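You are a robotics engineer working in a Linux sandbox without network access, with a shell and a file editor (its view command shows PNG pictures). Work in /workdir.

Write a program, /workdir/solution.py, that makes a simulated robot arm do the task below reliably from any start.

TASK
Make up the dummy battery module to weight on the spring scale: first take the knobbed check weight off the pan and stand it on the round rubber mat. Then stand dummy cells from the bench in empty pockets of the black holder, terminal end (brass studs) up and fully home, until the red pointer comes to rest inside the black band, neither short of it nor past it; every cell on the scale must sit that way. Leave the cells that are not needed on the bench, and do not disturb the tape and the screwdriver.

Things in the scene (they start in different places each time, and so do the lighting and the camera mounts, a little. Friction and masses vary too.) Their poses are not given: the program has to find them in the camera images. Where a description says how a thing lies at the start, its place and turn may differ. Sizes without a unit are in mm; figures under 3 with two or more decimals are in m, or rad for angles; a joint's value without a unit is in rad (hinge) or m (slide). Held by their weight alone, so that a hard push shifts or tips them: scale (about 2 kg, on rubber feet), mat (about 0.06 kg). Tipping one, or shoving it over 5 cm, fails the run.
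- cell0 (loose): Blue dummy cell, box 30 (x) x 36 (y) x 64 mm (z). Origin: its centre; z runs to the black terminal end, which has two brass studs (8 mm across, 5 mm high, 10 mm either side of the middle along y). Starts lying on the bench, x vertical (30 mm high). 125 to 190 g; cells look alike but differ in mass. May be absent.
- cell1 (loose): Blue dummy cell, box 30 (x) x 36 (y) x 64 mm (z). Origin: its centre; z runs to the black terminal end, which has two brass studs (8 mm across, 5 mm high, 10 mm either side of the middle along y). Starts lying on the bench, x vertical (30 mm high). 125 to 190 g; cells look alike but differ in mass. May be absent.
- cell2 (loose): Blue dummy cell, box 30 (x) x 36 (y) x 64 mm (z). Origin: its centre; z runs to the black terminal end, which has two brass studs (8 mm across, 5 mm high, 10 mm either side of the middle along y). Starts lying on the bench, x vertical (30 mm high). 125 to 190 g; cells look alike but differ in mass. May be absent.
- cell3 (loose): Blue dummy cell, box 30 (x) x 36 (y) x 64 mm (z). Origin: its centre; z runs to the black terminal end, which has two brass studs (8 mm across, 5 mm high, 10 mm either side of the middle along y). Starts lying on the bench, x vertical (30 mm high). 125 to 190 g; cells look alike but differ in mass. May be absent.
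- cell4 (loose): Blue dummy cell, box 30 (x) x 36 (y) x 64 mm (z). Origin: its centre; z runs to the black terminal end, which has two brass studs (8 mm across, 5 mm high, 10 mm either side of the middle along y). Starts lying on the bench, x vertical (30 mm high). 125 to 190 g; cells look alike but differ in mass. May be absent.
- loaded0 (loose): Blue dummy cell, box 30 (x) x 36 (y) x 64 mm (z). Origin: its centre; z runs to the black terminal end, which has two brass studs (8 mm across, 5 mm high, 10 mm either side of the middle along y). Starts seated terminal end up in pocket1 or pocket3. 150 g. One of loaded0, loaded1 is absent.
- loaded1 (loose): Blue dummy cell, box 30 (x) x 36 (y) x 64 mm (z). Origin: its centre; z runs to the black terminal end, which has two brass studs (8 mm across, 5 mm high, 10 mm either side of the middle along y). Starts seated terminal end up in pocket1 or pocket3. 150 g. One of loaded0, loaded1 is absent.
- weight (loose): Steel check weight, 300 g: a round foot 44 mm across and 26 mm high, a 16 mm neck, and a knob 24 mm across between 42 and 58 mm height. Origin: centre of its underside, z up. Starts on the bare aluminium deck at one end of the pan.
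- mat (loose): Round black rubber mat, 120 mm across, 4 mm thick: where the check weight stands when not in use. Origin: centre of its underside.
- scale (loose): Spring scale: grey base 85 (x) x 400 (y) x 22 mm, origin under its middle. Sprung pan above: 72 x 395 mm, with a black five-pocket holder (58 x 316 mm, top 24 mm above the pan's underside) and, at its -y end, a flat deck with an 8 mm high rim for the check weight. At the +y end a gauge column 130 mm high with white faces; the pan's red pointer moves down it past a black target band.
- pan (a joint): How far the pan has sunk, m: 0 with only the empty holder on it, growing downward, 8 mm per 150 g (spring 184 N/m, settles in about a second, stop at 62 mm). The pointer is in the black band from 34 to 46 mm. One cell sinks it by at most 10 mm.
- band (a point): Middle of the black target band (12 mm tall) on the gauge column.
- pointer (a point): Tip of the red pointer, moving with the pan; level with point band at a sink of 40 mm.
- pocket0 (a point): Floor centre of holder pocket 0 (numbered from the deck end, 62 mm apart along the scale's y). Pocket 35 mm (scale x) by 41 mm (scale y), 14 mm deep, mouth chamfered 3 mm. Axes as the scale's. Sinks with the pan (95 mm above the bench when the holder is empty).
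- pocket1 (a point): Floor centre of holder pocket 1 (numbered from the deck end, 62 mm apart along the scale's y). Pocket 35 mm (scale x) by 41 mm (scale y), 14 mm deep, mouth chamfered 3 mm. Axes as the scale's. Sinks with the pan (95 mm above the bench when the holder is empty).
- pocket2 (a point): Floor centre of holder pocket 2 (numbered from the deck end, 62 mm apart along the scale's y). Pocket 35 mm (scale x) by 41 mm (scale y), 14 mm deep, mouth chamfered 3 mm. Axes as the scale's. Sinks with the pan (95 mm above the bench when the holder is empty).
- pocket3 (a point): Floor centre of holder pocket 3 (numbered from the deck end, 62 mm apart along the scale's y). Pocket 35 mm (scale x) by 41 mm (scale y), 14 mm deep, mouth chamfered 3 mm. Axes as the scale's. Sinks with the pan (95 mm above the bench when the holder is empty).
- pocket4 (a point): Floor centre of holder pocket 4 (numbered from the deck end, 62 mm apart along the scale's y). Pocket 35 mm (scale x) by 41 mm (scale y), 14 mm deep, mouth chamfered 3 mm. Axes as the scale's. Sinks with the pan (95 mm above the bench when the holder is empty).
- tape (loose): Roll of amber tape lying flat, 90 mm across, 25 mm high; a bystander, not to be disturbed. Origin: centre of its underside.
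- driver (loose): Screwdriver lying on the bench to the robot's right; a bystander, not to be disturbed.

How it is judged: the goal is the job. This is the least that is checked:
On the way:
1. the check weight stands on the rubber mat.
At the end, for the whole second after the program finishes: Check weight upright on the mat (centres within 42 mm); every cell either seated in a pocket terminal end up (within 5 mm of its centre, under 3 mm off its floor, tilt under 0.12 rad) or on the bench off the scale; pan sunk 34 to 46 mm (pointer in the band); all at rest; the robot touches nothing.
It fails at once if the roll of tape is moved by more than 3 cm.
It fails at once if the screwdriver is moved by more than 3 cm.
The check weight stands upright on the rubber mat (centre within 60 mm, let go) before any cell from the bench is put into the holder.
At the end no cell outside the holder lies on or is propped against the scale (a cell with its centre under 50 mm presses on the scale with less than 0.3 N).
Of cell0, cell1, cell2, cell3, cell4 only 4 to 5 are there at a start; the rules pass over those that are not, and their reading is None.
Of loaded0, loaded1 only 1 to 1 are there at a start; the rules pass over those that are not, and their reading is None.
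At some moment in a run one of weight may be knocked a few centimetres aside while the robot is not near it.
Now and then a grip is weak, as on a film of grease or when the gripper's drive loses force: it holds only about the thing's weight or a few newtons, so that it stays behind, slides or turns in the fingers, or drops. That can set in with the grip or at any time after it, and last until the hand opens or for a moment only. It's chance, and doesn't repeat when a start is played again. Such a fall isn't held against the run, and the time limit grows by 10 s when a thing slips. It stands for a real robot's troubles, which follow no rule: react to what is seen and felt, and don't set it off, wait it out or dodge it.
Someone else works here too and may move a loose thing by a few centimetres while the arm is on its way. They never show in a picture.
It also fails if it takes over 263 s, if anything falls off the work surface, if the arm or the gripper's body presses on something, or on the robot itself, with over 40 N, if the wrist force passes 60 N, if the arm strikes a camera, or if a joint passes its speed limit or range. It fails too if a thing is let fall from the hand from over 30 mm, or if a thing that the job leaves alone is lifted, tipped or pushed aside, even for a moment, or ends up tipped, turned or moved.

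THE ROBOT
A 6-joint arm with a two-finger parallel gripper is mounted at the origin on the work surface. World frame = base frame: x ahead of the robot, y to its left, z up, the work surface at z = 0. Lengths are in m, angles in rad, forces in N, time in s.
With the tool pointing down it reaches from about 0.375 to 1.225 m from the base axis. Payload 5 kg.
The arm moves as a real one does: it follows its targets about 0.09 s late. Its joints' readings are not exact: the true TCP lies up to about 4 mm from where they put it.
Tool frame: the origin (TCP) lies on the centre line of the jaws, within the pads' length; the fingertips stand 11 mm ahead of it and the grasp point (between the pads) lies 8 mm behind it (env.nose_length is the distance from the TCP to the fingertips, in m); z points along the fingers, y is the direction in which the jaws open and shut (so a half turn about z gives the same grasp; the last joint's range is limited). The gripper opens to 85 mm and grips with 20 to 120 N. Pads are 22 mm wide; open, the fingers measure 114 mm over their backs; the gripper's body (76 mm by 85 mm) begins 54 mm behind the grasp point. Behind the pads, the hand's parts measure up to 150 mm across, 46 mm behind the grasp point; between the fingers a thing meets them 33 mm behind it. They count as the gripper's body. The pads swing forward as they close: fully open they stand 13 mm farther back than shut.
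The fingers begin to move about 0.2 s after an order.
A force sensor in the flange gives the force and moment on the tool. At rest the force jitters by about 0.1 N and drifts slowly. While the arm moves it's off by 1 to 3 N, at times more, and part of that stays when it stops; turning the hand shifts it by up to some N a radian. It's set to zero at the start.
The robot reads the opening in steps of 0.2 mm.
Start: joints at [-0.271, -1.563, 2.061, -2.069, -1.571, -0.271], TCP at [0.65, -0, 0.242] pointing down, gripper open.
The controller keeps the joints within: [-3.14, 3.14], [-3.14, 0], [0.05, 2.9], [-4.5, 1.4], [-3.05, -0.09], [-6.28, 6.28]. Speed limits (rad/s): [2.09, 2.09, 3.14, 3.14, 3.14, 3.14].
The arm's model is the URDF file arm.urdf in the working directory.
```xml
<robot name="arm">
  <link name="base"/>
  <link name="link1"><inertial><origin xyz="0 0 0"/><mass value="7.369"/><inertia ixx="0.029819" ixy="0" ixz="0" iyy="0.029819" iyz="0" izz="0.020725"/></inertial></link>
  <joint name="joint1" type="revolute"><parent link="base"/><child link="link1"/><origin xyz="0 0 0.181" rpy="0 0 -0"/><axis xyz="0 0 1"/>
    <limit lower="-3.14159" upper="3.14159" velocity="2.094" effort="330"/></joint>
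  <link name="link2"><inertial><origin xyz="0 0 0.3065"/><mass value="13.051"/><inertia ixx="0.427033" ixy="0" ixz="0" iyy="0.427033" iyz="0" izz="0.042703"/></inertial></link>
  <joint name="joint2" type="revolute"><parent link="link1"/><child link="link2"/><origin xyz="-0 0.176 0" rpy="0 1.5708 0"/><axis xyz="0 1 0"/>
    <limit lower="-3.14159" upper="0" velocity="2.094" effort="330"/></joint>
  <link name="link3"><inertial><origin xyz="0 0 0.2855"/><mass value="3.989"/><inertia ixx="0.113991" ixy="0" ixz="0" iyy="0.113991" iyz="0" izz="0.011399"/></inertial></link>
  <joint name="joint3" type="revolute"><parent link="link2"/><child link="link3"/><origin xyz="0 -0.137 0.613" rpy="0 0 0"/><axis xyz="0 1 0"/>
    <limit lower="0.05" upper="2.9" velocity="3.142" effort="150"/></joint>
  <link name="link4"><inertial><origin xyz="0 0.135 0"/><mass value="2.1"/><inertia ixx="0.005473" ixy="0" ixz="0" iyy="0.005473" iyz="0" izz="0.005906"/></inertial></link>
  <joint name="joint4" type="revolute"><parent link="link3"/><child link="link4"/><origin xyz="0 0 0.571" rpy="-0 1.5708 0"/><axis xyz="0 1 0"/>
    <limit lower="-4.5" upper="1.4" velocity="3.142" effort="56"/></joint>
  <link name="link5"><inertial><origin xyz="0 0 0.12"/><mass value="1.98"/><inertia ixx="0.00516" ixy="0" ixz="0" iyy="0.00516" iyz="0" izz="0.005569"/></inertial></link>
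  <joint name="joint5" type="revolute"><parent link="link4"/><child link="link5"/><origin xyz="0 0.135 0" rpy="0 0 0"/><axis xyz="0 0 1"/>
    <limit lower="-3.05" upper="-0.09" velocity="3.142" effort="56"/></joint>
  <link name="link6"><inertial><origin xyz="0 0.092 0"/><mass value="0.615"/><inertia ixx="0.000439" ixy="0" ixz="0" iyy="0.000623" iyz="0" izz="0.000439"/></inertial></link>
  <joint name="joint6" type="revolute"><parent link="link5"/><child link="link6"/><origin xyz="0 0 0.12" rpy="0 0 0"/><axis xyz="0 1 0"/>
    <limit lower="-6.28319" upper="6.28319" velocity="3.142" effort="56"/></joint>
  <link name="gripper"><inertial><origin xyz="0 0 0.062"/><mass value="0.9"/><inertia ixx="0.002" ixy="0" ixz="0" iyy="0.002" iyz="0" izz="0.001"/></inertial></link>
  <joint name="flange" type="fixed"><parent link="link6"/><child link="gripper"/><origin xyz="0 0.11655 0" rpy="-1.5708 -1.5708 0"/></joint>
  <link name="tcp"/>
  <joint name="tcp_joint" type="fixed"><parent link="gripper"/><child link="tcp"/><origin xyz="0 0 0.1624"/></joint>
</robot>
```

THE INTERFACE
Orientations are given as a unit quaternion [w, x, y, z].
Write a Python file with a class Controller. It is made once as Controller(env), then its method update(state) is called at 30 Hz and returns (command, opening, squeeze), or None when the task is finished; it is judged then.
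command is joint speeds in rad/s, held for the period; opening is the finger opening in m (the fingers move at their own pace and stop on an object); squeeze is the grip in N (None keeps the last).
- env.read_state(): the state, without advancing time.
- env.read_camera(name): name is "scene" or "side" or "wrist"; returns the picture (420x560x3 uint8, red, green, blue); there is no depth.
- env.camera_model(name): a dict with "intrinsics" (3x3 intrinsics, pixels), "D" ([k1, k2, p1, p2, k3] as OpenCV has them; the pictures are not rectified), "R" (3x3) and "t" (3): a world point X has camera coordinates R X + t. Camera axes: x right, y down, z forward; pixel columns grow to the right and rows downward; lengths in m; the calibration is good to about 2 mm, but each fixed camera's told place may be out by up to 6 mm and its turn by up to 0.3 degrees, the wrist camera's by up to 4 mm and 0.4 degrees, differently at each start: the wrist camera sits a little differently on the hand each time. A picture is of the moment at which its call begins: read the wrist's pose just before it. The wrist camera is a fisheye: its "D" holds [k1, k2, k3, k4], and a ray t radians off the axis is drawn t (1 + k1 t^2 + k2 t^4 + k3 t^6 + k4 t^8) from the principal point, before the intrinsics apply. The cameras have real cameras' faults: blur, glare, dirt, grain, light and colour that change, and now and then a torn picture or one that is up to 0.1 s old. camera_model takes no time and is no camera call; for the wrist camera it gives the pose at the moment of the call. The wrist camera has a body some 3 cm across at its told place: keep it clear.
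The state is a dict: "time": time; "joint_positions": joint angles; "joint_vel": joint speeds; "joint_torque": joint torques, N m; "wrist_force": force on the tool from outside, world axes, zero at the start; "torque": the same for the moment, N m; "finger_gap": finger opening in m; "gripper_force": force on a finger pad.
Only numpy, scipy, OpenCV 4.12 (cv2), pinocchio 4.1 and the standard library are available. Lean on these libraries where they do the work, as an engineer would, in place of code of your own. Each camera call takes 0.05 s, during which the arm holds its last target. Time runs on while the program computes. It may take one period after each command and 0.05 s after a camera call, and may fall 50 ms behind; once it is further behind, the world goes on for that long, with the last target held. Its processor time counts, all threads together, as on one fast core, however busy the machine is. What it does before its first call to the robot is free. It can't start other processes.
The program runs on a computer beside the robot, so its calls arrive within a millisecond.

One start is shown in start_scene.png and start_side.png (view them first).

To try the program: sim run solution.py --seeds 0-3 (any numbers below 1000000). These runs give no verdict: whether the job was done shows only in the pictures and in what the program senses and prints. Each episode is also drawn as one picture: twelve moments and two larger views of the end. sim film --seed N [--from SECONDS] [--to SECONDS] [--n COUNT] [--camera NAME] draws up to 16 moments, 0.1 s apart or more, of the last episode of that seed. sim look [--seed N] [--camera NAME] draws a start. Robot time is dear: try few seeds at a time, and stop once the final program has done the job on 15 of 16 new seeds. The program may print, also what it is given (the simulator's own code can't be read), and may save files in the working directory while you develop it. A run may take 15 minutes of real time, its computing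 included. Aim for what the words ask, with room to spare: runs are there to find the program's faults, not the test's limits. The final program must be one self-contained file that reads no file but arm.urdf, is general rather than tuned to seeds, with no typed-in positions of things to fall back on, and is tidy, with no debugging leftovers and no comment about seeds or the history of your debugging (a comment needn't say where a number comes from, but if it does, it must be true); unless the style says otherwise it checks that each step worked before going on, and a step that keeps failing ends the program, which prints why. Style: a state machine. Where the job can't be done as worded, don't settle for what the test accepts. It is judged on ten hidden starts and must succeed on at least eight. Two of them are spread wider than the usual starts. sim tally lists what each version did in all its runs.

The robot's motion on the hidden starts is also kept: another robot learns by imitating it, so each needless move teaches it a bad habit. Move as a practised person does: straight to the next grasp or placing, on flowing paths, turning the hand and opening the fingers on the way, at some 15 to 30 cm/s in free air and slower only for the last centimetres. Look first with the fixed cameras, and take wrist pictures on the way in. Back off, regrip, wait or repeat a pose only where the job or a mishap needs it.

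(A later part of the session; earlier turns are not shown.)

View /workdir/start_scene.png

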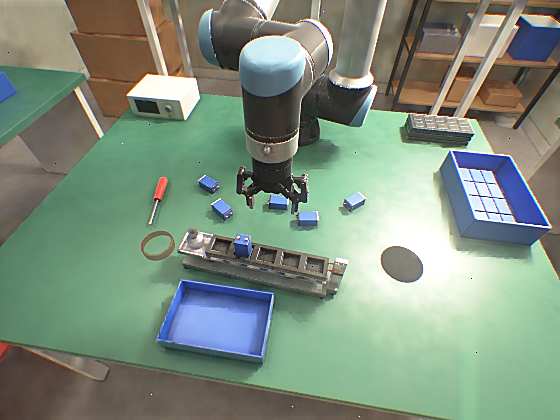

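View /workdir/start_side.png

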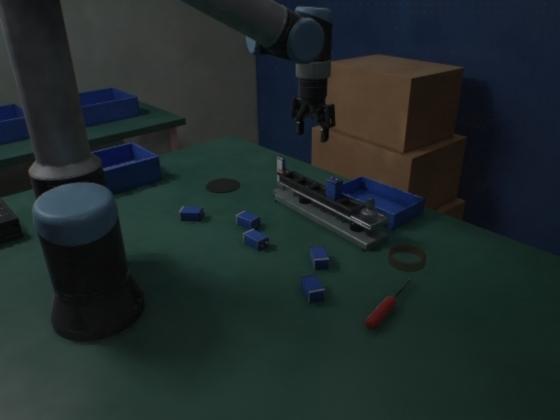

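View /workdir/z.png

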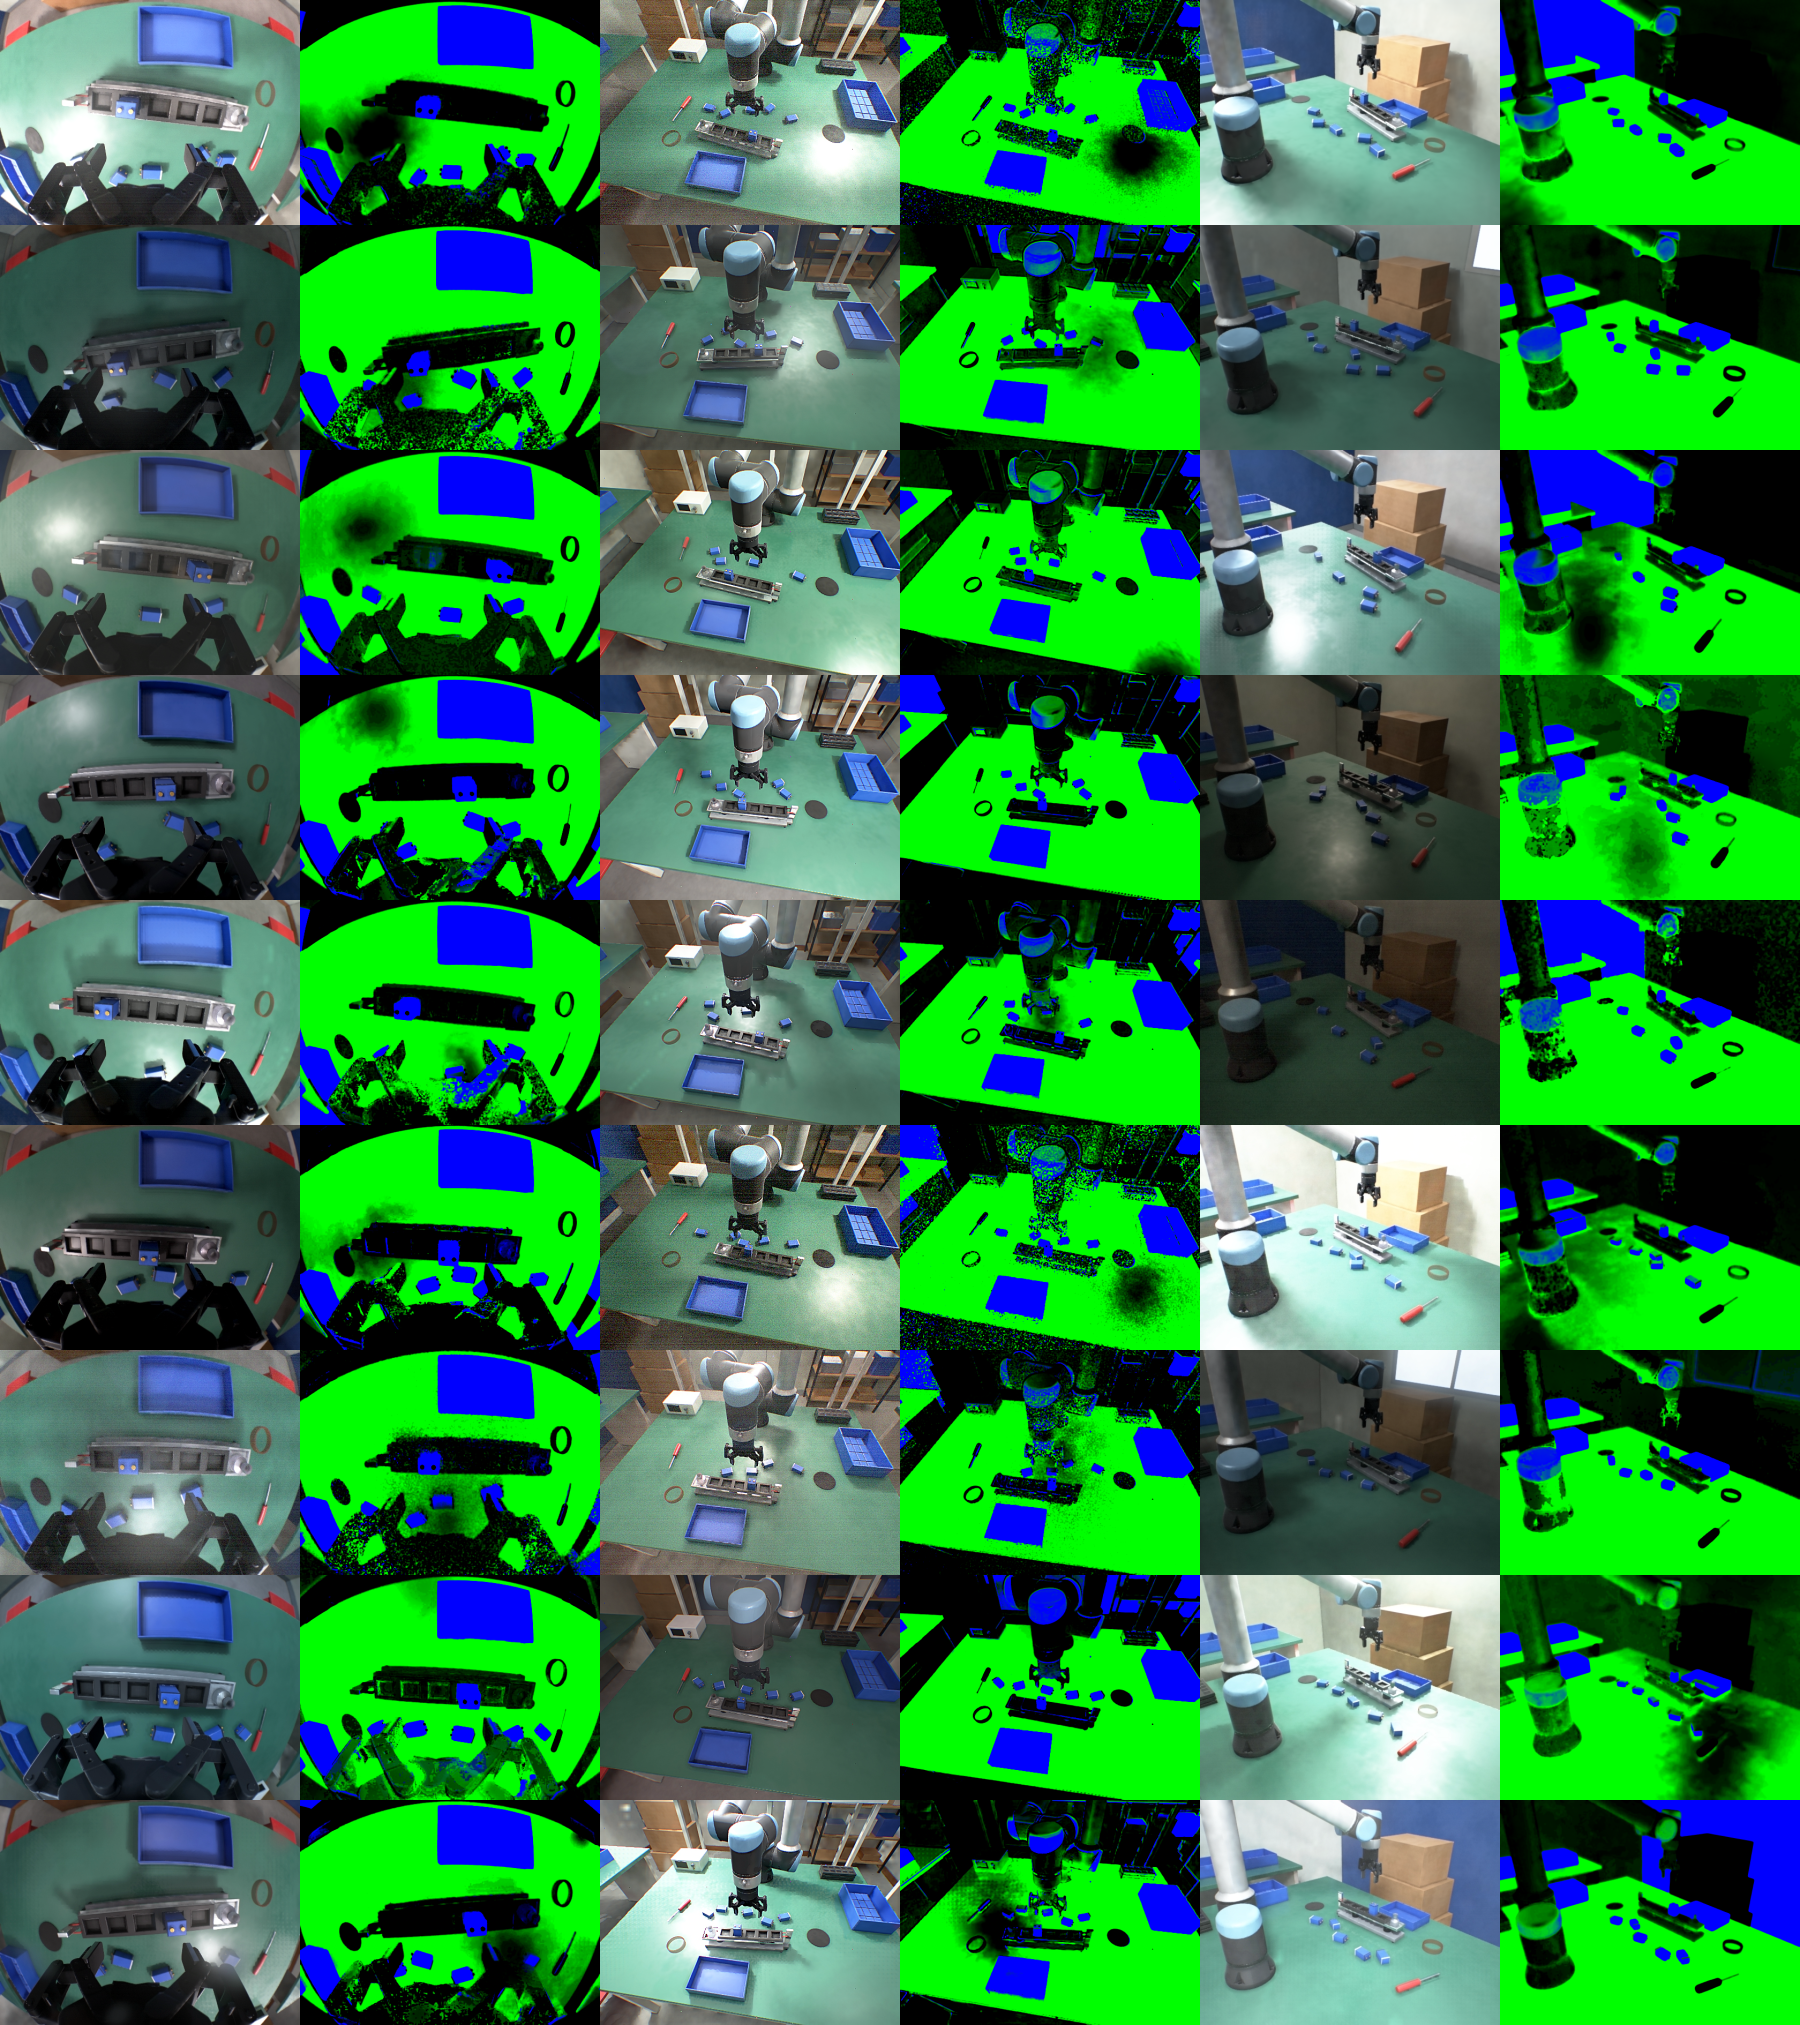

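```bash
cd /workdir && cat > tf.py <<'E'
import pickle,sys,numpy as np
np.set_printoptions(precision=1,suppress=True,linewidth=200)
L=pickle.load(open(sys.argv[1],'rb')); a,b=map(float,sys.argv[2:4])
for t in L['ticks']:
    if a<=t['time']<=b: print('%.2f'%t['time'],t['name'],'gap %.1f gf %.1f'%(t['finger_gap']*1e3,t['gripper_force']),np.array(t['wrist_force']),t['tool'][:3,3]*1e3,'%.3f'%t['cpu'])
E
grep -n '>\|##' data/run_48104.txt | head -50; python3 - <<'E'
import pickle,numpy as np
L=pickle.load(open('/workdir/data/run_48104.pkl','rb'))
print([(round(t['time'],2),t['name'],round(np.linalg.norm(t['wrist_force']))) for t in L['ticks'] if np.linalg.norm(t['wrist_force'])>25])
E
```

```text
7:  0.00 > choose seated [3] cells [((539, -124, 15), 0), ((465, 280, 15), 0), ((445, 105, 16), 0), ((516, 17, 15), 0)] 
8:  1.01 > reach seated [3] cells  grasp 0.01 lean 0 open 54
10:  2.96 > grip seated [3] cells  
11:  3.46 > put_down seated [3] cells  
18:  8.72 > choose seated [3] cells [((538, -123, 15), 0), ((467, 282, 15), 0), ((517, 19, 15), 0), ((451, 109, 14), 0)] 
19:  8.81 > reach seated [3] cells  grasp 0.50 lean 45 open 58
21: 11.49 > grip seated [3] cells  
22: 11.93 > carry seated [3] cells  
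27: 13.68 > seat seated [3] cells  
37: 21.54 ## walls pocket 0 [4.3 1.  3.2 2.2] centre x 1.65 y 0.50 lean 43
38: 21.81 > weigh seated [3] cells  
42: 22.04 > choose seated [3, 0] cells [((538, -123, 15), 0), ((467, 282, 15), 0), ((451, 109, 14), 0)] 
43: 22.16 > reach seated [3, 0] cells  grasp 0.54 lean 45 open 58
45: 24.68 > grip seated [3, 0] cells  
46: 25.11 > carry seated [3, 0] cells  
51: 26.56 > seat seated [3, 0] cells  
61: 34.42 ## walls pocket 1 [4.7 0.6 3.1 2.2] centre x 2.09 y 0.41 lean 43
62: 34.69 > weigh seated [3, 0] cells  
66: 34.92 > choose seated [3, 0, 1] cells [((538, -123, 15), 0), ((467, 282, 15), 0)] 
67: 35.04 > reach seated [3, 0, 1] cells  grasp 0.55 lean 45 open 58
69: 38.06 > grip seated [3, 0, 1] cells  
70: 38.49 > carry seated [3, 0, 1] cells  
75: 39.98 > seat seated [3, 0, 1] cells  
85: 47.81 ## walls pocket 2 [4.2 1.1 3.7 1.6] centre x 1.53 y 1.07 lean 45
86: 48.08 > weigh seated [3, 0, 1] cells  
96: 49.19 > choose seated [3, 0, 1, 2] cells [((538, -123, 15), 0)] 
97: 49.27 > reach seated [3, 0, 1, 2] cells  grasp 5.21 lean 15 open 58
99: 51.52 > grip seated [3, 0, 1, 2] cells  
100: 51.96 > carry seated [3, 0, 1, 2] cells  
101: 51.96 > put_down seated [3, 0, 1, 2] cells  
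102: 53.92 ## 53.9 s: a cell had to be put down on the bench
104: 54.39 > choose seated [3, 0, 1, 2] cells [((490, -120, 15), 0)] 
105: 54.48 > reach seated [3, 0, 1, 2] cells  grasp 0.16 lean 45 open 58
107: 56.02 > grip seated [3, 0, 1, 2] cells  
108: 56.46 > carry seated [3, 0, 1, 2] cells  
113: 58.14 > seat seated [3, 0, 1, 2] cells  
132: 59.59 ## 59.6 s: the cell and its pocket were not seen clearly
135: 60.46 > carry seated [3, 0, 1, 2] cells  
140: 60.46 > seat seated [3, 0, 1, 2] cells  
159: 62.21 ## 62.2 s: the cell and its pocket were not seen clearly
162: 63.08 > carry seated [3, 0, 1, 2] cells  
167: 63.08 > seat seated [3, 0, 1, 2] cells  
180: 68.92 ## walls pocket 4 [0.3 0.  0.1 1.6] centre x 0.15 y -0.73 lean 46
181: 69.19 > weigh seated [3, 0, 1, 2] cells  
191: 70.31 > choose seated [3, 0, 1, 2, 4] cells [] 
192: 70.31 > inspect seated [3, 0, 1, 2, 4] cells  
196: 70.42 ## Done: 5 cells seated, pointer at 41.0 mm.
[(8.14, 'put_down', 34), (11.86, 'grip', 34), (25.04, 'grip', 40), (38.42, 'grip', 35), (51.89, 'grip', 45), (53.83, 'put_down', 44), (53.86, 'put_down', 84), (53.89, 'put_down', 50), (56.39, 'grip', 43)]
```

```bash
cd /workdir && python3 tf.py data/run_48104.pkl 24.6 25.4; echo; python3 tf.py data/run_48104.pkl 53.4 54.2; echo; python3 tf.py data/run_48104.pkl 7.3 8.5; sed -n 112,180p data/run_48104.txt
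```

```text
24.61 reach gap 58.0 gf 0.0 [-3.8 -1.6  1.4] [453.6  93.   24.4] 0.000
24.64 reach gap 58.0 gf 0.0 [-4.3 -1.8  1.5] [453.1  93.8  23.4] 0.000
24.68 grip gap 58.0 gf 0.0 [-3.9 -2.4  0.9] [452.7  94.5  22.6] 0.001
24.71 grip gap 58.0 gf 0.0 [-4.6 -2.5  1.7] [452.4  95.   22. ] 0.000
24.74 grip gap 58.0 gf 0.0 [-4.7 -2.6  1.3] [452.2  95.4  21.6] 0.001
24.77 grip gap 58.0 gf 0.0 [-4.1 -2.5  1.3] [452.1  95.6  21.3] 0.000
24.81 grip gap 58.0 gf 0.0 [-4.5 -2.4  1.6] [452.   95.8  21.1] 0.000
24.84 grip gap 58.0 gf 0.0 [-4.2 -2.3  1.3] [452.   95.8  21.1] 0.000
24.88 grip gap 58.0 gf 0.0 [-4.4 -2.8  1.8] [452.   95.9  21. ] 0.000
24.91 grip gap 54.6 gf 0.0 [-3.9 -2.5  1.4] [452.   95.9  21. ] 0.000
24.94 grip gap 49.6 gf 0.0 [-3.8 -2.9  1.5] [452.   95.9  21. ] 0.000
24.98 grip gap 44.7 gf 0.0 [-3.7 -2.6  1.4] [452.   95.9  21. ] 0.000
25.01 grip gap 39.8 gf 0.0 [-4.4 -2.3  1.6] [452.   95.9  21. ] 0.000
25.04 grip gap 35.1 gf 50.0 [ -3.6 -17.9  35.8] [452.   95.8  21. ] 0.000
25.07 grip gap 35.1 gf 59.3 [-6.3 -3.4 10. ] [452.2  95.7  21.2] 0.000
25.11 carry gap 35.1 gf 59.6 [-5.4 -5.1 10.7] [452.2  95.7  21.2] 0.046
25.14 carry gap 35.1 gf 59.5 [-5.6 -5.  10.3] [452.2  95.7  21.2] 0.000
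25.18 carry gap 35.1 gf 59.6 [-5.2 -4.4  8.9] [452.2  95.7  21.2] 0.000
25.21 carry gap 35.1 gf 59.4 [-3.3 -3.5  3.4] [452.2  95.8  21.3] 0.000
25.24 carry gap 34.9 gf 59.9 [-3.3 -2.4 -0.1] [452.1  95.8  21.4] 0.000
25.27 carry gap 34.9 gf 59.7 [-4.1 -2.6 -0.8] [452.   95.8  21.8] 0.000
25.31 carry gap 35.5 gf 32.3 [-3.9 -2.7  0. ] [451.9  95.8  22.6] 0.000
25.34 carry gap 35.5 gf 24.6 [-3.9 -2.6 -0.7] [451.9  95.9  23.8] 0.000
25.38 carry gap 34.9 gf 64.5 [-3.9 -2.5 -1.3] [451.9  95.9  25.5] 0.000

53.42 put_down gap 34.7 gf 59.8 [-3.7 -0.9 -0.7] [ 489.8 -119.9   27.9] 0.000
53.46 put_down gap 34.7 gf 59.8 [-3.5 -0.8 -0.6] [ 489.8 -119.9   27.2] 0.000
53.49 put_down gap 34.7 gf 59.8 [-3.5 -0.5 -0.8] [ 489.8 -119.9   26.7] 0.000
53.52 put_down gap 34.7 gf 59.8 [-3.8 -1.  -0.4] [ 489.9 -119.9   26.3] 0.000
53.56 put_down gap 34.7 gf 59.8 [-3.8 -0.9 -0.2] [ 489.9 -119.9   26. ] 0.000
53.59 put_down gap 34.7 gf 59.8 [-3.9 -1.3  0.5] [ 489.9 -119.9   25.7] 0.000
53.62 put_down gap 34.7 gf 59.8 [-3.8 -0.9  0.5] [ 489.9 -119.9   25.3] 0.000
53.66 put_down gap 34.7 gf 59.8 [-3.7 -0.9  0.2] [ 489.9 -119.9   25. ] 0.000
53.69 put_down gap 34.7 gf 59.8 [-3.8 -1.3  0.4] [ 489.9 -120.    24.5] 0.000
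53.73 put_down gap 34.7 gf 59.8 [-3.8 -1.4 -0.1] [ 489.9 -120.    24.1] 0.000
53.76 put_down gap 34.7 gf 59.8 [-3.9 -1.2  0.4] [ 489.9 -120.    23.6] 0.000
53.79 put_down gap 34.7 gf 59.8 [-3.9 -1.6 -0.2] [ 489.9 -120.    23.2] 0.000
53.83 put_down gap 34.7 gf 64.4 [-20.3   3.9  38.9] [ 490.  -120.    22.7] 0.000
53.86 put_down gap 34.7 gf 68.7 [-35.8   9.1  75.3] [ 490.1 -120.1   22.6] 0.000
53.89 put_down gap 34.7 gf 64.8 [-24.    5.7  43.4] [ 490.  -120.    22.7] 0.000
53.92 put_down gap 34.7 gf 61.0 [-9.9  1.  10.3] [ 489.9 -120.    22.9] 0.000
53.96 put_down gap 34.7 gf 59.8 [-3.6 -1.1 -0.5] [ 489.9 -120.    23. ] 0.000
53.99 put_down gap 34.7 gf 59.8 [-3.2 -1.  -0.7] [ 490. -120.   23.] 0.000
54.02 put_down gap 34.7 gf 59.8 [-3.3 -0.9 -0.9] [ 490. -120.   23.] 0.000
54.06 put_down gap 38.3 gf 0.0 [-3.7 -0.8  0.6] [ 489.9 -120.    23. ] 0.000
54.09 put_down gap 43.0 gf 0.0 [-3.5 -1.1  1.3] [ 490. -120.   23.] 0.000
54.12 put_down gap 47.9 gf 0.0 [-3.5 -1.2  0.8] [ 490. -120.   23.] 0.000
54.16 put_down gap 52.9 gf 0.0 [-3.8 -0.9  0.7] [ 490. -120.   23.] 0.000
54.19 put_down gap 57.1 gf 0.0 [-3.7 -1.   0.9] [ 490. -120.   23.] 0.000

7.31 put_down gap 21.8 gf 58.8 [-0.1  0.3 -1.4] [516.8 428.8  79.8] 0.000
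7.34 put_down gap 21.8 gf 58.8 [-0.2 -0.4 -1.4] [516.8 428.9  77.6] 0.000
7.38 put_down gap 21.8 gf 58.8 [-0.2 -0.  -2.2] [516.9 429.   75.2] 0.000
7.41 put_down gap 21.8 gf 58.8 [ 0.  -0.1 -1.5] [517.  429.1  72.7] 0.000
7.44 put_down gap 21.8 gf 58.8 [ 0.1 -0.4 -1.8] [517.1 429.3  70.1] 0.000
7.47 put_down gap 21.8 gf 58.8 [ 0.3 -0.6 -3.1] [517.3 429.5  67.6] 0.000
7.51 put_down gap 21.8 gf 58.8 [-0.5 -0.4 -3.2] [517.5 429.8  65.2] 0.000
7.54 put_down gap 21.8 gf 58.8 [ 0.2 -0.3 -3.3] [517.7 430.1  63. ] 0.000
7.58 put_down gap 21.8 gf 58.8 [-0.3 -0.7 -3. ] [517.9 430.3  61. ] 0.000
7.61 put_down gap 21.8 gf 58.8 [-0.6 -0.5 -2.9] [518.1 430.5  59.3] 0.000
7.64 put_down gap 21.8 gf 58.8 [ 0.3 -0.1 -3.8] [518.2 430.7  57.8] 0.000
7.67 put_down gap 21.8 gf 58.8 [ 0.3  0.  -3.2] [518.4 430.8  56.6] 0.000
7.71 put_down gap 21.8 gf 58.8 [-0.1  0.7 -2.6] [518.4 430.9  55.7] 0.000
7.74 put_down gap 21.8 gf 58.8 [ 0.2  0.2 -2.7] [518.5 431.   55. ] 0.000
7.78 put_down gap 21.8 gf 58.8 [ 0.2 -0.1 -2.5] [518.5 431.   54.5] 0.000
7.81 put_down gap 21.8 gf 58.8 [-0.1  0.1 -2.5] [518.5 431.   54.1] 0.000
7.84 put_down gap 21.8 gf 58.8 [-0.3  0.3 -2.5] [518.6 431.1  53.8] 0.000
7.88 put_down gap 21.8 gf 58.8 [-0.3  0.3 -2.2] [518.6 431.1  53.5] 0.000
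7.91 put_down gap 21.8 gf 58.8 [-0.1 -0.1 -2.4] [518.6 431.1  53.2] 0.000
7.94 put_down gap 21.8 gf 58.8 [-0.1 -0.1 -2.1] [518.6 431.1  52.8] 0.000
7.97 put_down gap 21.8 gf 58.8 [-0.5 -0.1 -2.3] [518.6 431.1  52.4] 0.000
8.01 put_down gap 21.8 gf 58.8 [-0.1 -0.1 -2.4] [518.6 431.1  52. ] 0.000
8.04 put_down gap 21.8 gf 58.8 [-0.1 -0.2 -2.3] [518.6 431.1  51.5] 0.000
8.07 put_down gap 21.8 gf 58.8 [-0.3 -0.4 -2.3] [518.6 431.1  51. ] 0.000
8.11 put_down gap 21.8 gf 61.3 [-7.  -6.  21.7] [518.8 431.1  50.7] 0.001
8.14 put_down gap 21.8 gf 62.1 [-11.4  -8.5  31.1] [519.1 431.2  50.7] 0.000
8.18 put_down gap 21.8 gf 60.6 [-7.2 -5.4 17. ] [519.2 431.2  50.9] 0.000
8.21 put_down gap 21.8 gf 59.4 [-4.  -2.7  5.2] [519.  431.2  51. ] 0.210
 58.14    fit#88 fit_scale/scale_has_moved [37] q=0.79 [655.3 -28.    1.8] d [ 0.7  0.3 -0.1] 0.3deg sink 32.7
 58.14 > seat seated [3, 0, 1, 2] cells  
 59.09    fit#89 fit_cell/measure_held [38] q=0.81 [657.6  95.5 120.7] d [ 0.1 -0.1 -0. ] 0.1deg 
 59.09    fit#90 fit_cell/measure_held [38] q=0.81 [658.2  95.4 120.4] d [ 0.7 -0.2 -0.3] 0.8deg 
 59.09    fit#91 fit_scale/sight_scale [38] q=0.49 [652.7 -29.6   1.1] d [-1.9 -1.2 -0.8] 0.2deg sink 33.1
 59.17    fit#92 fit_cell/measure_held [39] q=0.75 [657.6  95.5 120.7] d [-0. -0.  0.] 0.2deg 
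 59.17    fit#93 fit_cell/measure_held [39] q=0.80 [657.7  95.4 120.6] d [ 0.1 -0.1 -0.1] 1.5deg 
 59.17    fit#94 fit_scale/sight_scale [39] q=0.50 [653.1 -30.2   1. ] d [-1.5 -1.8 -0.9] 0.4deg sink 33.7
 59.26    fit#95 fit_cell/measure_held [40] q=0.78 [657.5  95.5 120.7] d [-0. -0. -0.] 0.1deg 
 59.26    fit#96 fit_cell/measure_held [40] q=0.78 [657.5  95.5 120.6] d [-0.1 -0.  -0.2] 0.9deg 
 59.26    fit#97 fit_scale/sight_scale [40] q=0.48 [653.1 -30.    0.8] d [-1.5 -1.6 -1.1] 0.2deg sink 33.0
 59.34    fit#98 fit_cell/measure_held [41] q=0.82 [657.5  95.5 120.7] d [-0.   0.1 -0. ] 0.1deg 
 59.34    fit#99 fit_cell/measure_held [41] q=0.83 [657.7  95.5 120.5] d [ 0.1  0.1 -0.2] 0.6deg 
 59.34    fit#100 fit_scale/sight_scale [41] q=0.49 [652.9 -30.    1.4] d [-1.8 -1.6 -0.5] 0.4deg sink 33.3
 59.42    fit#101 fit_cell/measure_held [42] q=0.82 [657.6  95.5 120.7] d [ 0.1  0.  -0. ] 0.0deg 
 59.42    fit#102 fit_cell/measure_held [42] q=0.82 [658.   95.5 120.5] d [ 0.5 -0.  -0.2] 0.3deg 
 59.42    fit#103 fit_scale/sight_scale [42] q=0.46 [653.6 -29.9   0.3] d [-1.  -1.5 -1.6] 0.3deg sink 31.0
 59.51    fit#104 fit_cell/measure_held [43] q=0.75 [657.6  95.5 120.5] d [ 0.1 -0.  -0.2] 0.1deg 
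 59.51    fit#105 fit_cell/measure_held [43] q=0.77 [658.   95.5 120.3] d [ 0.5 -0.  -0.4] 0.8deg 
 59.51    fit#106 fit_scale/sight_scale [43] q=0.48 [652.6 -30.2   1.4] d [-2.  -1.9 -0.6] 0.1deg sink 33.1
 59.59 ## 59.6 s: the cell and its pocket were not seen clearly
 60.46    fit#107 fit_scale/scale_has_moved [44, 45, 46] q=0.60 [653.9 -29.5   0.2] d [-0.7 -1.2 -1.7] 0.3deg sink 32.7
 60.46    fit#108 fit_scale/scale_has_moved [44, 45, 46] q=0.61 [654.  -29.5   0.2] d [-0.7 -1.1 -1.7] 0.3deg sink 32.7
 60.46 > carry seated [3, 0, 1, 2] cells  
 60.46    fit#116 fit_cell/measure_held [47] q=0.75 [657.7  95.5 140.6] d [0.  0.  0.1] 0.1deg 
 60.46    fit#117 fit_cell/measure_held [47] q=0.75 [657.7  95.5 140.5] d [0.1 0.  0.1] 0.3deg 
 60.46    fit#118 fit_scale/scale_has_moved [48] q=0.79 [655.5 -28.    1.6] d [ 0.9  0.4 -0.3] 0.2deg sink 31.5
 60.46    fit#119 fit_scale/scale_has_moved [48] q=0.79 [655.7 -27.8   1.7] d [ 1.1  0.5 -0.2] 0.3deg sink 31.4
 60.46 > seat seated [3, 0, 1, 2] cells  
 61.71    fit#120 fit_cell/measure_held [49] q=0.82 [657.5  95.6 122.8] d [ 0.1 -0.   0. ] 0.1deg 
 61.71    fit#121 fit_cell/measure_held [49] q=0.83 [657.9  95.6 122.6] d [ 0.5 -0.1 -0.1] 0.5deg 
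 61.71    fit#122 fit_scale/sight_scale [49] q=0.50 [652.6 -30.3   1.2] d [-2.  -1.9 -0.7] 0.3deg sink 33.1
 61.79    fit#123 fit_cell/measure_held [50] q=0.81 [657.5  95.6 122.8] d [-0. -0. -0.] 0.1deg 
 61.79    fit#124 fit_cell/measure_held [50] q=0.82 [657.4  95.6 122.8] d [-0.1 -0.   0. ] 0.8deg 
 61.79    fit#125 fit_scale/sight_scale [50] q=0.48 [653.1 -30.5   0.2] d [-1.5 -2.2 -1.7] 0.4deg sink 33.1
 61.88    fit#126 fit_cell/measure_held [51] q=0.80 [657.5  95.6 122.8] d [-0.   0.1  0. ] 0.1deg 
 61.88    fit#127 fit_cell/measure_held [51] q=0.81 [657.5  95.7 122.7] d [ 0.   0.1 -0. ] 0.7deg 
 61.88    fit#128 fit_scale/sight_scale [51] q=0.51 [653.7 -30.2   0.4] d [-1.  -1.8 -1.5] 0.5deg sink 32.8
 61.96    fit#129 fit_cell/measure_held [52] q=0.81 [657.5  95.6 122.8] d [ 0. -0.  0.] 0.1deg 
 61.96    fit#130 fit_cell/measure_held [52] q=0.81 [657.6  95.6 122.8] d [ 0.2 -0.  -0. ] 0.5deg 
 61.96    fit#131 fit_scale/sight_scale [52] q=0.51 [652.9 -29.7   1.1] d [-1.7 -1.3 -0.8] 0.3deg sink 33.1
 62.04    fit#132 fit_cell/measure_held [53] q=0.81 [657.5  95.7 122.9] d [0. 0. 0.] 0.1deg 
 62.04    fit#133 fit_cell/measure_held [53] q=0.81 [657.5  95.6 122.9] d [-0.  -0.   0.1] 0.6deg 
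 62.04    fit#134 fit_scale/sight_scale [53] q=0.52 [653.3 -30.5   0.7] d [-1.3 -2.1 -1.2] 0.4deg sink 33.2
 62.12    fit#135 fit_cell/measure_held [54] q=0.78 [657.4  95.6 122.8] d [-0.1 -0.  -0. ] 0.1deg 
 62.12    fit#136 fit_cell/measure_held [54] q=0.79 [657.2  95.6 122.9] d [-0.3 -0.   0.1] 0.7deg 
 62.12    fit#137 fit_scale/sight_scale [54] q=0.50 [653.1 -30.2   0.9] d [-1.5 -1.8 -1. ] 0.3deg sink 32.3
 62.21 ## 62.2 s: the cell and its pocket were not seen clearly
 63.08    fit#138 fit_scale/scale_has_moved [55, 56, 57] q=0.61 [653.9 -29.3  -0.1] d [-0.7 -0.9 -2. ] 0.4deg sink 32.7
 63.08    fit#139 fit_scale/scale_has_moved [55, 56, 57] q=0.61 [653.9 -29.4  -0. ] d [-0.7 -1.  -1.9] 0.4deg sink 32.7
 63.08 > carry seated [3, 0, 1, 2] cells  
 63.08    fit#147 fit_cell/measure_held [58] q=0.76 [657.5  95.6 142.7] d [ 0.1 -0.  -0.1] 0.2deg 
 63.08    fit#148 fit_cell/measure_held [58] q=0.79 [658.1  95.6 142.5] d [ 0.7 -0.1 -0.3] 1.0deg 
 63.08    fit#149 fit_scale/scale_has_moved [59] q=0.78 [655.4 -28.2   1.7] d [ 0.8  0.2 -0.2] 0.2deg sink 32.1
 63.08    fit#150 fit_scale/scale_has_moved [59] q=0.78 [655.6 -28.1   1.8] d [ 0.9  0.3 -0.2] 0.3deg sink 32.0
 63.08 > seat seated [3, 0, 1, 2] cells  
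 64.33    fit#151 fit_cell/measure_held [60] q=0.84 [657.5  95.6 121.7] d [0. 0. 0.] 0.0deg 
 64.33    fit#152 fit_cell/measure_held [60] q=0.84 [657.6  95.6 121.7] d [0.1 0.  0. ] 0.1deg 
 64.33    fit#153 fit_scale/sight_scale [60] q=0.52 [653.2 -30.2   0.9] d [-1.4 -1.8 -1. ] 0.4deg sink 33.2
 64.41    fit#154 fit_cell/measure_held [61] q=0.80 [657.6  95.6 121.6] d [ 0.   0.  -0.1] 0.1deg 
 64.41    fit#155 fit_cell/measure_held [61] q=0.80 [657.6  95.6 121.6] d [ 0.1  0.  -0.1] 0.3deg 
 64.41    fit#156 fit_scale/sight_scale [61] q=0.49 [653.4 -29.1   1. ] d [-1.3 -0.7 -0.9] 0.1deg sink 33.3
 64.49    fit#157 fit_cell/measure_held [62] q=0.82 [657.6  95.6 121.7] d [ 0.  -0.1  0. ] 0.1deg 
 64.49    fit#158 fit_cell/measure_held [62] q=0.82 [657.7  95.5 121.6] d [ 0.1 -0.1 -0. ] 0.1deg 
 64.49    fit#159 fit_scale/sight_scale [62] q=0.50 [652.4 -30.4   1.2] d [-2.2 -2.  -0.7] 0.3deg sink 33.4
 65.64    fit#160 fit_scale/sight_scale [63] q=0.54 [652.9 -29.4   0.7] d [-1.7 -1.1 -1.2] 0.2deg sink 40.4
 65.64    fit#161 fit_scale/sight_scale [63] q=0.54 [652.8 -29.6   0.9] d [-1.8 -1.2 -1. ] 0.4deg sink 40.7
 65.64    fit#162 fit_scale/sight_scale [63] q=0.37 [654.8 -29.1  -1.3] d [ 0.2 -0.7 -3.2] 0.3deg sink 55.8
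 68.92 ## walls pocket 4 [0.3 0.  0.1 1.6] centre x 0.15 y -0.73 lean 46
```

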